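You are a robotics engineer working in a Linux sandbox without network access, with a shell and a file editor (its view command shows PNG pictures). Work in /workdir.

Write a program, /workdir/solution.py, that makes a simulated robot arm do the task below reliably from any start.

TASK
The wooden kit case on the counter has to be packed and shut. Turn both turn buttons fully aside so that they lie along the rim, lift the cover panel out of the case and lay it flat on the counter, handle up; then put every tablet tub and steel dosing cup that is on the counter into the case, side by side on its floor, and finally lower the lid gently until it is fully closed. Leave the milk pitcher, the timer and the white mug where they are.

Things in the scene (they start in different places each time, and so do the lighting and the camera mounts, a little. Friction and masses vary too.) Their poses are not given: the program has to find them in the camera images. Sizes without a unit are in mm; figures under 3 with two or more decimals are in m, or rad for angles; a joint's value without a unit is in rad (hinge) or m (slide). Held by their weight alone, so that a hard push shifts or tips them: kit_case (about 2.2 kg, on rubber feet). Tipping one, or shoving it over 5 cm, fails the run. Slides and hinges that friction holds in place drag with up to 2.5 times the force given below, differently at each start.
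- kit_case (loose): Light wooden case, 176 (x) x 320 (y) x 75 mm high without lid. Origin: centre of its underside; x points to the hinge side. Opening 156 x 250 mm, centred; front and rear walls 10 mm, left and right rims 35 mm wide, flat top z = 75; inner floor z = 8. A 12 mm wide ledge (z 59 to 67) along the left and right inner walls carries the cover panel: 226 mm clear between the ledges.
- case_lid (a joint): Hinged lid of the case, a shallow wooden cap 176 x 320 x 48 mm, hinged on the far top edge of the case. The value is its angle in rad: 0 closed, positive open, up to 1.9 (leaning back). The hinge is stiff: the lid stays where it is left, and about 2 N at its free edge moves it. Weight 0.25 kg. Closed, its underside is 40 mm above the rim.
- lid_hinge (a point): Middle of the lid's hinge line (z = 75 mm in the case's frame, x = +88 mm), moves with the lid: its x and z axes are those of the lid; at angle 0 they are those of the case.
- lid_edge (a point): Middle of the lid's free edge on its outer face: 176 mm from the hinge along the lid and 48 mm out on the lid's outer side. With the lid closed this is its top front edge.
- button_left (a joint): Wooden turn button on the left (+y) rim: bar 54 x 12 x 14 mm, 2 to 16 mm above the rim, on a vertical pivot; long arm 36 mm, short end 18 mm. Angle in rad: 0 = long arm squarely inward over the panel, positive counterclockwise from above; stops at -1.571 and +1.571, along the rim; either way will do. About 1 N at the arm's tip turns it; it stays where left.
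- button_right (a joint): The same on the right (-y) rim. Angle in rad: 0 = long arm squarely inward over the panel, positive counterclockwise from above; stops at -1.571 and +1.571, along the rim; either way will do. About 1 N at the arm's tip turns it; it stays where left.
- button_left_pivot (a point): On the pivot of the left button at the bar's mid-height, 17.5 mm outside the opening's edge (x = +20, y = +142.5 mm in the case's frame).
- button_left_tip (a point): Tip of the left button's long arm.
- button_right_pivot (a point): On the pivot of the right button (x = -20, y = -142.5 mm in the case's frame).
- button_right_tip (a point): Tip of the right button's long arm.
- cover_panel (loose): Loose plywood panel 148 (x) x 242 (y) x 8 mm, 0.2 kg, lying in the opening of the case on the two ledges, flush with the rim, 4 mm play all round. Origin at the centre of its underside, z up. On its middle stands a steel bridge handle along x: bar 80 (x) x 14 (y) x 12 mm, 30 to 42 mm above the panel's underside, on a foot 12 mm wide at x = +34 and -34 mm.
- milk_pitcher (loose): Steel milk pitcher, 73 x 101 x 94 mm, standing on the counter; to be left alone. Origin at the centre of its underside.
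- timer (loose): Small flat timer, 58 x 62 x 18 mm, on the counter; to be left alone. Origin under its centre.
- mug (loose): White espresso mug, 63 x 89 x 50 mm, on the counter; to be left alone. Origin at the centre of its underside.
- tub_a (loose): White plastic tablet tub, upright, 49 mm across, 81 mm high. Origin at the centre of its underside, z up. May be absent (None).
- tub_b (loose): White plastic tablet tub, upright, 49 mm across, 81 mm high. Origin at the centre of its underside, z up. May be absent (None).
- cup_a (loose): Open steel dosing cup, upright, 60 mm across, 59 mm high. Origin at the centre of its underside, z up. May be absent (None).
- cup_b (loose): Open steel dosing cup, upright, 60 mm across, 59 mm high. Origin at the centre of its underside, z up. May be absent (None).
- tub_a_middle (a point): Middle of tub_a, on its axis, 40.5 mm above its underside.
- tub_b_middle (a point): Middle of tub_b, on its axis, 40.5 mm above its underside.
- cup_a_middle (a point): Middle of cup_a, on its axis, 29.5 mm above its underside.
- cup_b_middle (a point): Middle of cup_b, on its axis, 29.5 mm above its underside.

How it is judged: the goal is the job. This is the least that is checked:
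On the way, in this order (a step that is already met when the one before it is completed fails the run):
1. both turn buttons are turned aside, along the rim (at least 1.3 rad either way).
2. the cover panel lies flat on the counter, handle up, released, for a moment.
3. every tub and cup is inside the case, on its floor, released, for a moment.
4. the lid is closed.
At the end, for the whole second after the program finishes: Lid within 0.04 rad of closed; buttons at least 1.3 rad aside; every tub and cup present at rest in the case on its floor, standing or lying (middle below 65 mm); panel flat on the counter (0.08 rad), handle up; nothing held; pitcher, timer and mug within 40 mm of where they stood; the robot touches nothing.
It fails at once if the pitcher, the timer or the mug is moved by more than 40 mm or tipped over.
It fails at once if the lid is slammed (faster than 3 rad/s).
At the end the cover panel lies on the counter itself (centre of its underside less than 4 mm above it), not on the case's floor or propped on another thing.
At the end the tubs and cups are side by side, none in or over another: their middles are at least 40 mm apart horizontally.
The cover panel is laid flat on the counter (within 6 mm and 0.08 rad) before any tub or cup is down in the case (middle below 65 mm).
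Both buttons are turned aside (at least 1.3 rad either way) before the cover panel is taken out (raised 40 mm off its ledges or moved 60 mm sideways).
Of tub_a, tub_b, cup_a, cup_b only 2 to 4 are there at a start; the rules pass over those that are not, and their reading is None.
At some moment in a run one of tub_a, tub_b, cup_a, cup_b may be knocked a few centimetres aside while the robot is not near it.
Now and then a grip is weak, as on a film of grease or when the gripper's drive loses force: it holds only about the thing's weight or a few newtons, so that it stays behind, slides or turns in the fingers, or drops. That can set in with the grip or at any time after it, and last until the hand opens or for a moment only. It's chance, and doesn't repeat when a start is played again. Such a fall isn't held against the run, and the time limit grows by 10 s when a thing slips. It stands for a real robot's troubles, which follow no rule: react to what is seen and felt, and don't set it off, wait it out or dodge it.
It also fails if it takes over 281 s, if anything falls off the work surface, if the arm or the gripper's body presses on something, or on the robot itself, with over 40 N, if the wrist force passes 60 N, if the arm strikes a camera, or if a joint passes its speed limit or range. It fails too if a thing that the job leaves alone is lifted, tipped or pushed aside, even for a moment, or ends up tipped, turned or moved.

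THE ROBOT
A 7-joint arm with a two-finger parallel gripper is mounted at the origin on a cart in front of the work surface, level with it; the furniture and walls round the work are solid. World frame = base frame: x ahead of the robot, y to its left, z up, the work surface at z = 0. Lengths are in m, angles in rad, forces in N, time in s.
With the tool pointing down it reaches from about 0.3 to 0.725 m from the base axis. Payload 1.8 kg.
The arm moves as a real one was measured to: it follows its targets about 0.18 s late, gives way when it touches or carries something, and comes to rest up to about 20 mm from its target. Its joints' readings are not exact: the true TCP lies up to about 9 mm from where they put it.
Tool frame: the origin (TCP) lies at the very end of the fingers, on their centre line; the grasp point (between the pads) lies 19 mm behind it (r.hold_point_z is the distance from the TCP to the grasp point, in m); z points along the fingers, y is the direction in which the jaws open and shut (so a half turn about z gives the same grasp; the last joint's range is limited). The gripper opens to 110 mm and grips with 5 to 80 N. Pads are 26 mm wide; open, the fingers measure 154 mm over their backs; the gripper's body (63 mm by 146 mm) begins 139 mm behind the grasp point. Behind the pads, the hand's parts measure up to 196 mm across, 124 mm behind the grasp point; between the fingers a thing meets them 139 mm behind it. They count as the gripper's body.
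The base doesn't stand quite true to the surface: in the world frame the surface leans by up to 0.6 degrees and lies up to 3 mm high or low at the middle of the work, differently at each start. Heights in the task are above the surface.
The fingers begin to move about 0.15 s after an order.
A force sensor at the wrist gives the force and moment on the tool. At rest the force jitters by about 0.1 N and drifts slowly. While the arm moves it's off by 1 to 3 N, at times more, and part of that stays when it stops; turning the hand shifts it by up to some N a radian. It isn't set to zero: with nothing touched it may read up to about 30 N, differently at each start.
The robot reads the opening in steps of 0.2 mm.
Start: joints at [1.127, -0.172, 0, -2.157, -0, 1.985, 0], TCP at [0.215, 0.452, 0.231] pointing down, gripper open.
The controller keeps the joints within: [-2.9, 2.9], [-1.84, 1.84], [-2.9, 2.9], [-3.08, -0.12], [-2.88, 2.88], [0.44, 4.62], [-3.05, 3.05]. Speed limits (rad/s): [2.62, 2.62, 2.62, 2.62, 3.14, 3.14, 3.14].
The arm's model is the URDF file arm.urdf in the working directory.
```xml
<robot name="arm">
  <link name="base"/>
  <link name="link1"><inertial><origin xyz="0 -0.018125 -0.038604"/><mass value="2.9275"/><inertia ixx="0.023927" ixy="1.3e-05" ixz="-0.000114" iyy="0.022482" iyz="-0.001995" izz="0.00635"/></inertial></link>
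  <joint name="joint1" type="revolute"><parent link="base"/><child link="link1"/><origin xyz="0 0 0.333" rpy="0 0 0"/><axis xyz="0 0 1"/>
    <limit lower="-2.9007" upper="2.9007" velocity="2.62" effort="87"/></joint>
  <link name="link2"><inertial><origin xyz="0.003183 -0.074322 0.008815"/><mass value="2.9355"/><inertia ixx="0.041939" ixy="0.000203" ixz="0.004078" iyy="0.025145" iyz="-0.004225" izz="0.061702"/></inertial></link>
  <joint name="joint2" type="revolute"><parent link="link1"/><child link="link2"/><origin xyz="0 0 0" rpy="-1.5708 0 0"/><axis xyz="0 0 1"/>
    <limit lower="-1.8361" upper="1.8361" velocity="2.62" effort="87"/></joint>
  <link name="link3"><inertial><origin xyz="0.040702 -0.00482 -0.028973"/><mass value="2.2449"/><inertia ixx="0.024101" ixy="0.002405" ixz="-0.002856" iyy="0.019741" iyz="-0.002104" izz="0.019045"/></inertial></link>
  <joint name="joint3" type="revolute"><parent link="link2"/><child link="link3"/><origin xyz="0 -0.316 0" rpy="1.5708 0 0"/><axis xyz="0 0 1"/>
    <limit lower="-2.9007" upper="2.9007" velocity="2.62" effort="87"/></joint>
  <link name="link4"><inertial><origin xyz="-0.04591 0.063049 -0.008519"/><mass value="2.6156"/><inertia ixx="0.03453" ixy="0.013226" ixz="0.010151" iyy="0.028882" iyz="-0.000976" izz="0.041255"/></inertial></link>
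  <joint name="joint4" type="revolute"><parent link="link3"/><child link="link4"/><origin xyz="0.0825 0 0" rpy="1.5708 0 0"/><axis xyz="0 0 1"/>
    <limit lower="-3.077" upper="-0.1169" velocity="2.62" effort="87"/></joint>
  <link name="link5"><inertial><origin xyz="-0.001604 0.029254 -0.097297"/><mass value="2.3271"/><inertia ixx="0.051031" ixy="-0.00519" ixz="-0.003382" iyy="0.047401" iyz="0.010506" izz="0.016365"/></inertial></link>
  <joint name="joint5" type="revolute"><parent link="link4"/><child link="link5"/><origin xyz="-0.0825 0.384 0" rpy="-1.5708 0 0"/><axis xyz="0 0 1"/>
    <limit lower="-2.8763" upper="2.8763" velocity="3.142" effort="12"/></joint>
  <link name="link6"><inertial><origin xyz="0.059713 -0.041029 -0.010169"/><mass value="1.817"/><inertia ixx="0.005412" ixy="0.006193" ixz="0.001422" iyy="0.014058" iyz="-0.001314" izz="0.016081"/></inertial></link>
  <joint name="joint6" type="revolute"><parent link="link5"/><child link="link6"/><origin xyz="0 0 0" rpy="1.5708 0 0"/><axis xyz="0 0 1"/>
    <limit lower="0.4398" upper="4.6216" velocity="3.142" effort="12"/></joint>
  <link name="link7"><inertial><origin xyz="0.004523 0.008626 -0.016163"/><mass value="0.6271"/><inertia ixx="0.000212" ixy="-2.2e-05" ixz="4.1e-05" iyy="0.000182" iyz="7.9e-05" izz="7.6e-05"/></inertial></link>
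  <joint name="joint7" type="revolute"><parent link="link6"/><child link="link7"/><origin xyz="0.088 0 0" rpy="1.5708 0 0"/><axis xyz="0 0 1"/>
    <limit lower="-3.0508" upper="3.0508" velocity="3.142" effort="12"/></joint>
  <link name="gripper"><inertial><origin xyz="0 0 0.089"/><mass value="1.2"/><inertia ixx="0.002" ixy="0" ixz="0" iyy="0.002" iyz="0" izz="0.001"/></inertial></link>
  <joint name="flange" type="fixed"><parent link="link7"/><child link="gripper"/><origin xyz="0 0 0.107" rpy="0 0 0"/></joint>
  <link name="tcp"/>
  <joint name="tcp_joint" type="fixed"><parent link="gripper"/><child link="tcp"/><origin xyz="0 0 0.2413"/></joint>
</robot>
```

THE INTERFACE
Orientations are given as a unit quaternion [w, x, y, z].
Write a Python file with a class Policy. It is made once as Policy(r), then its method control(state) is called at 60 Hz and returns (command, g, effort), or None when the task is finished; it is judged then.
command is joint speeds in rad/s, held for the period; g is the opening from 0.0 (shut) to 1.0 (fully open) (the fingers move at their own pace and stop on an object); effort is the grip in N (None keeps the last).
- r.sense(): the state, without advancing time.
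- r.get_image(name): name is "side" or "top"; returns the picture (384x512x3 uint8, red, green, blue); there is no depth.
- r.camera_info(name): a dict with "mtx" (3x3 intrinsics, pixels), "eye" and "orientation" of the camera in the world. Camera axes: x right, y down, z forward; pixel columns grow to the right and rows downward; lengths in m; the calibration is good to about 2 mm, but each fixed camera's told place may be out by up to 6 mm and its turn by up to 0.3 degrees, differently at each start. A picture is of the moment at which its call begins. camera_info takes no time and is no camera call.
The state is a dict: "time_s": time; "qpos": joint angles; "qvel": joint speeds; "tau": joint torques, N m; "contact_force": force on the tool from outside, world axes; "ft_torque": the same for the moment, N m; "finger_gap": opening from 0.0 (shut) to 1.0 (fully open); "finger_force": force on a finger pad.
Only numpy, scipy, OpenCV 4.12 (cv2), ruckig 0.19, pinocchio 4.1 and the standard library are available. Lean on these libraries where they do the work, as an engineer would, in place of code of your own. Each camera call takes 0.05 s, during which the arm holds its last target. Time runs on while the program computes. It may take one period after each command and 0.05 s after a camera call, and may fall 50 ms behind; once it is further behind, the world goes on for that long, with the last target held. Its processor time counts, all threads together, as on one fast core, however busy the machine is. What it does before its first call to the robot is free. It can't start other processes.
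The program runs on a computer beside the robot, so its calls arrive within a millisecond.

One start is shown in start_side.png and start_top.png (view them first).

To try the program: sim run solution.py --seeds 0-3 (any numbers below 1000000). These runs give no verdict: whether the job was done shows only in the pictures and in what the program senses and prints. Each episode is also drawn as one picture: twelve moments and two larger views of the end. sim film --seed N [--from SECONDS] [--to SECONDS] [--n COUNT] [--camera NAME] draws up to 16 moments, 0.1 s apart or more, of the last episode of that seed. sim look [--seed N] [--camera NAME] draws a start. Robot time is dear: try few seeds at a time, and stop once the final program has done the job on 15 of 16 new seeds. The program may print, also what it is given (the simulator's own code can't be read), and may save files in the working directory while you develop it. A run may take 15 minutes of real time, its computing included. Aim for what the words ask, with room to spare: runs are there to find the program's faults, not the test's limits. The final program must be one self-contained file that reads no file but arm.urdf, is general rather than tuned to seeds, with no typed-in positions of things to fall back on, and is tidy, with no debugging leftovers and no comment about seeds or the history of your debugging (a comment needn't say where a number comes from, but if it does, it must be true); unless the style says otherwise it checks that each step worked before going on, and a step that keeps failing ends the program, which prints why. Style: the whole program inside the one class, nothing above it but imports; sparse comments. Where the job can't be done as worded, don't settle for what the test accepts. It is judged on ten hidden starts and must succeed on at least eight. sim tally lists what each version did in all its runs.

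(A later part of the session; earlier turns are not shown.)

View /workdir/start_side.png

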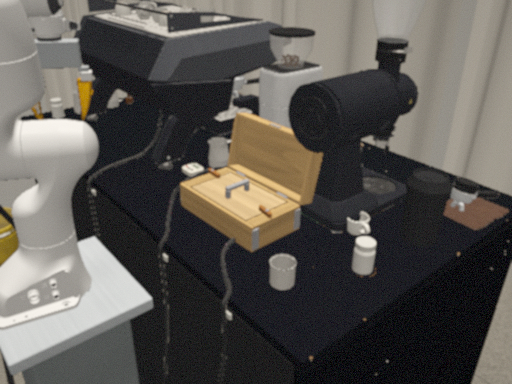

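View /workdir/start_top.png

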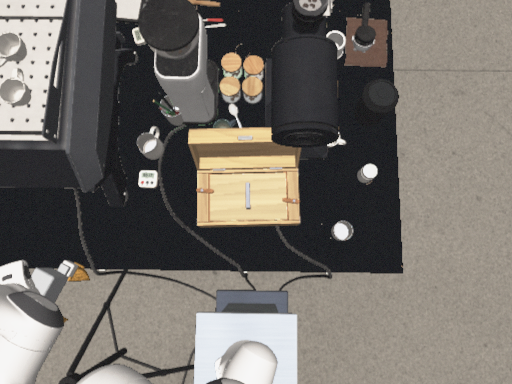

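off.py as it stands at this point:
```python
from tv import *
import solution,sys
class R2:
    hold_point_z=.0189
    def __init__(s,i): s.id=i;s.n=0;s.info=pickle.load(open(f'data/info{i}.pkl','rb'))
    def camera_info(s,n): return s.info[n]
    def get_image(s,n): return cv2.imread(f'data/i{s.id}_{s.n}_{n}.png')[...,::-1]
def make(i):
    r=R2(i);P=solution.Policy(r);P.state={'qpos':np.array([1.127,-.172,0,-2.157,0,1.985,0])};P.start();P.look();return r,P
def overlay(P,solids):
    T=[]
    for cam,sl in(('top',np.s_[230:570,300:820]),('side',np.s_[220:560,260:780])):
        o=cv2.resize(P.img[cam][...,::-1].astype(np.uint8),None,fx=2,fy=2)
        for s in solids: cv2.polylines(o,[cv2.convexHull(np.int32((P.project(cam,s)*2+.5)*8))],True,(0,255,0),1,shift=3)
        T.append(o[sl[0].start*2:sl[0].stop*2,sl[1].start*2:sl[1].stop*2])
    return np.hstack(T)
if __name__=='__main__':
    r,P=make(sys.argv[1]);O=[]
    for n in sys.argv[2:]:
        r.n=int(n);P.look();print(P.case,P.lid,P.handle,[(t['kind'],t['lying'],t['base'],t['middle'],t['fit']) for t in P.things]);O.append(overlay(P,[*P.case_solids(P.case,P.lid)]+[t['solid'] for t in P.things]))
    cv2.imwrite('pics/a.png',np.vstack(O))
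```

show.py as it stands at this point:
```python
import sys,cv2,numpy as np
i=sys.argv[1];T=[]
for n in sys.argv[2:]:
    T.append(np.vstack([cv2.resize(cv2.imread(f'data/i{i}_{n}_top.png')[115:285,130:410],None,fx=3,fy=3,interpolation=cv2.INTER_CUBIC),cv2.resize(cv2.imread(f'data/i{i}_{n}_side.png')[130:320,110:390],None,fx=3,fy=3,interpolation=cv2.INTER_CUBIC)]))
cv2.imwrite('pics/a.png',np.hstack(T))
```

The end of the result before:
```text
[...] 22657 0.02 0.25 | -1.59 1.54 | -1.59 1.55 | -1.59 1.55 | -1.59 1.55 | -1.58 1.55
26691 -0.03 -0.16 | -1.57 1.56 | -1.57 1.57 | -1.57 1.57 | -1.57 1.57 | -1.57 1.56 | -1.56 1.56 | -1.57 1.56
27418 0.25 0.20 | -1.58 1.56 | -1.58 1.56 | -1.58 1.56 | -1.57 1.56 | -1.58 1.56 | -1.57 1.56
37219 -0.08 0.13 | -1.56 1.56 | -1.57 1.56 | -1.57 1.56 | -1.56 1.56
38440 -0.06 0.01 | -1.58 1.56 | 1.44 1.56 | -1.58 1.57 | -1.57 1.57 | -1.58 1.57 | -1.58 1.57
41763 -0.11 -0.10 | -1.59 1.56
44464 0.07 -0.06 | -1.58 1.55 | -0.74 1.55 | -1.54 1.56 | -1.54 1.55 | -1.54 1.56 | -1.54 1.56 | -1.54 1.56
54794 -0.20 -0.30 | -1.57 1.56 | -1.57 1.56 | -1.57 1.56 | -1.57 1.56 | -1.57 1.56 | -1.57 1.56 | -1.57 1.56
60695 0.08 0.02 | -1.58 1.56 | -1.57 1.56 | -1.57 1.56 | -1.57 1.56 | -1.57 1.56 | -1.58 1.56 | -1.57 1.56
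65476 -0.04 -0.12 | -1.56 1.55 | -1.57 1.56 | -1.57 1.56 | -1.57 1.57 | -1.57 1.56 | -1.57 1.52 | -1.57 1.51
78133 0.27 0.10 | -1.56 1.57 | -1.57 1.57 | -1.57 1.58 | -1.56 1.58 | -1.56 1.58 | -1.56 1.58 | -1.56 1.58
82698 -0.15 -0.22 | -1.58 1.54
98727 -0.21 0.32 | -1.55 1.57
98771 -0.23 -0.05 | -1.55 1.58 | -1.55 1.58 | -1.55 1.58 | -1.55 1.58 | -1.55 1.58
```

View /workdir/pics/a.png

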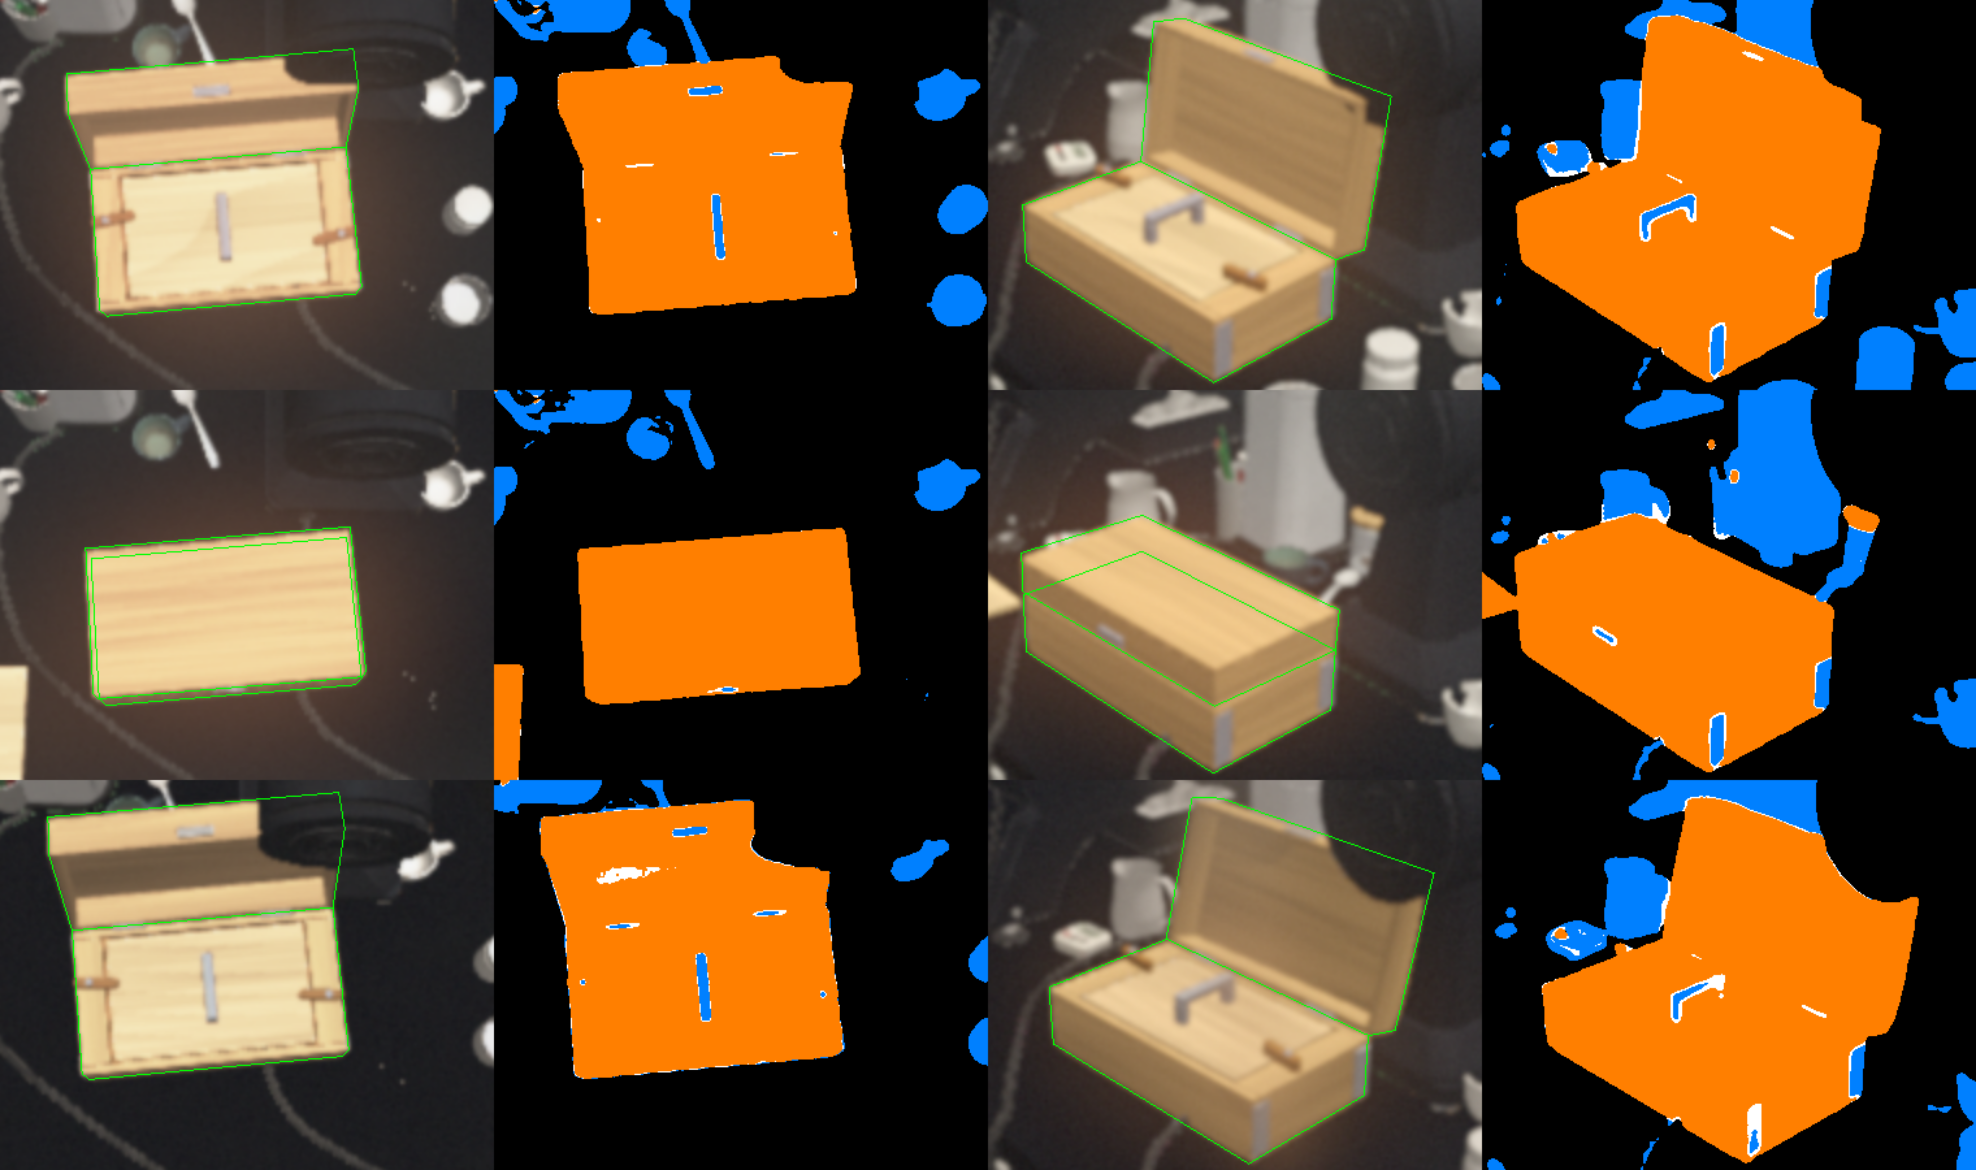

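```bash
cd /workdir; cat > mk3.py <<'E'
from off import *
src=open('tv6.py').read();exec(src[src.index('def haze'):src.index('for k,d')])
O=[]
for k,d in enumerate(load()):
    dh=haze(d,g)
    if k not in (12,40,54):continue
    P=solution.Policy(R(d if k==54 else dh));P.state=d['st'];P.start();P.look();row=[]
    for cam,sl in(('top',np.s_[250:530,600:820]),('side',np.s_[400:680,460:820])):
        o=P.img[cam][...,::-1].astype(np.uint8).copy();m=np.dstack([P.pale[cam]*255,P.pale[cam]*128+P.wood[cam]*127,P.wood[cam]*255])
        for s in P.things: cv2.polylines(m,[cv2.convexHull(np.int32(P.project(cam,s['solid'])*8))],True,(0,255,0),1,shift=3)
        row+=[o[sl],m[sl]]
    O.append(np.hstack(row))
cv2.imwrite('pics/a.png',cv2.resize(np.vstack(O),None,fx=1.6,fy=1.6))
E
python3 mk3.py
```

View /workdir/pics/a.png

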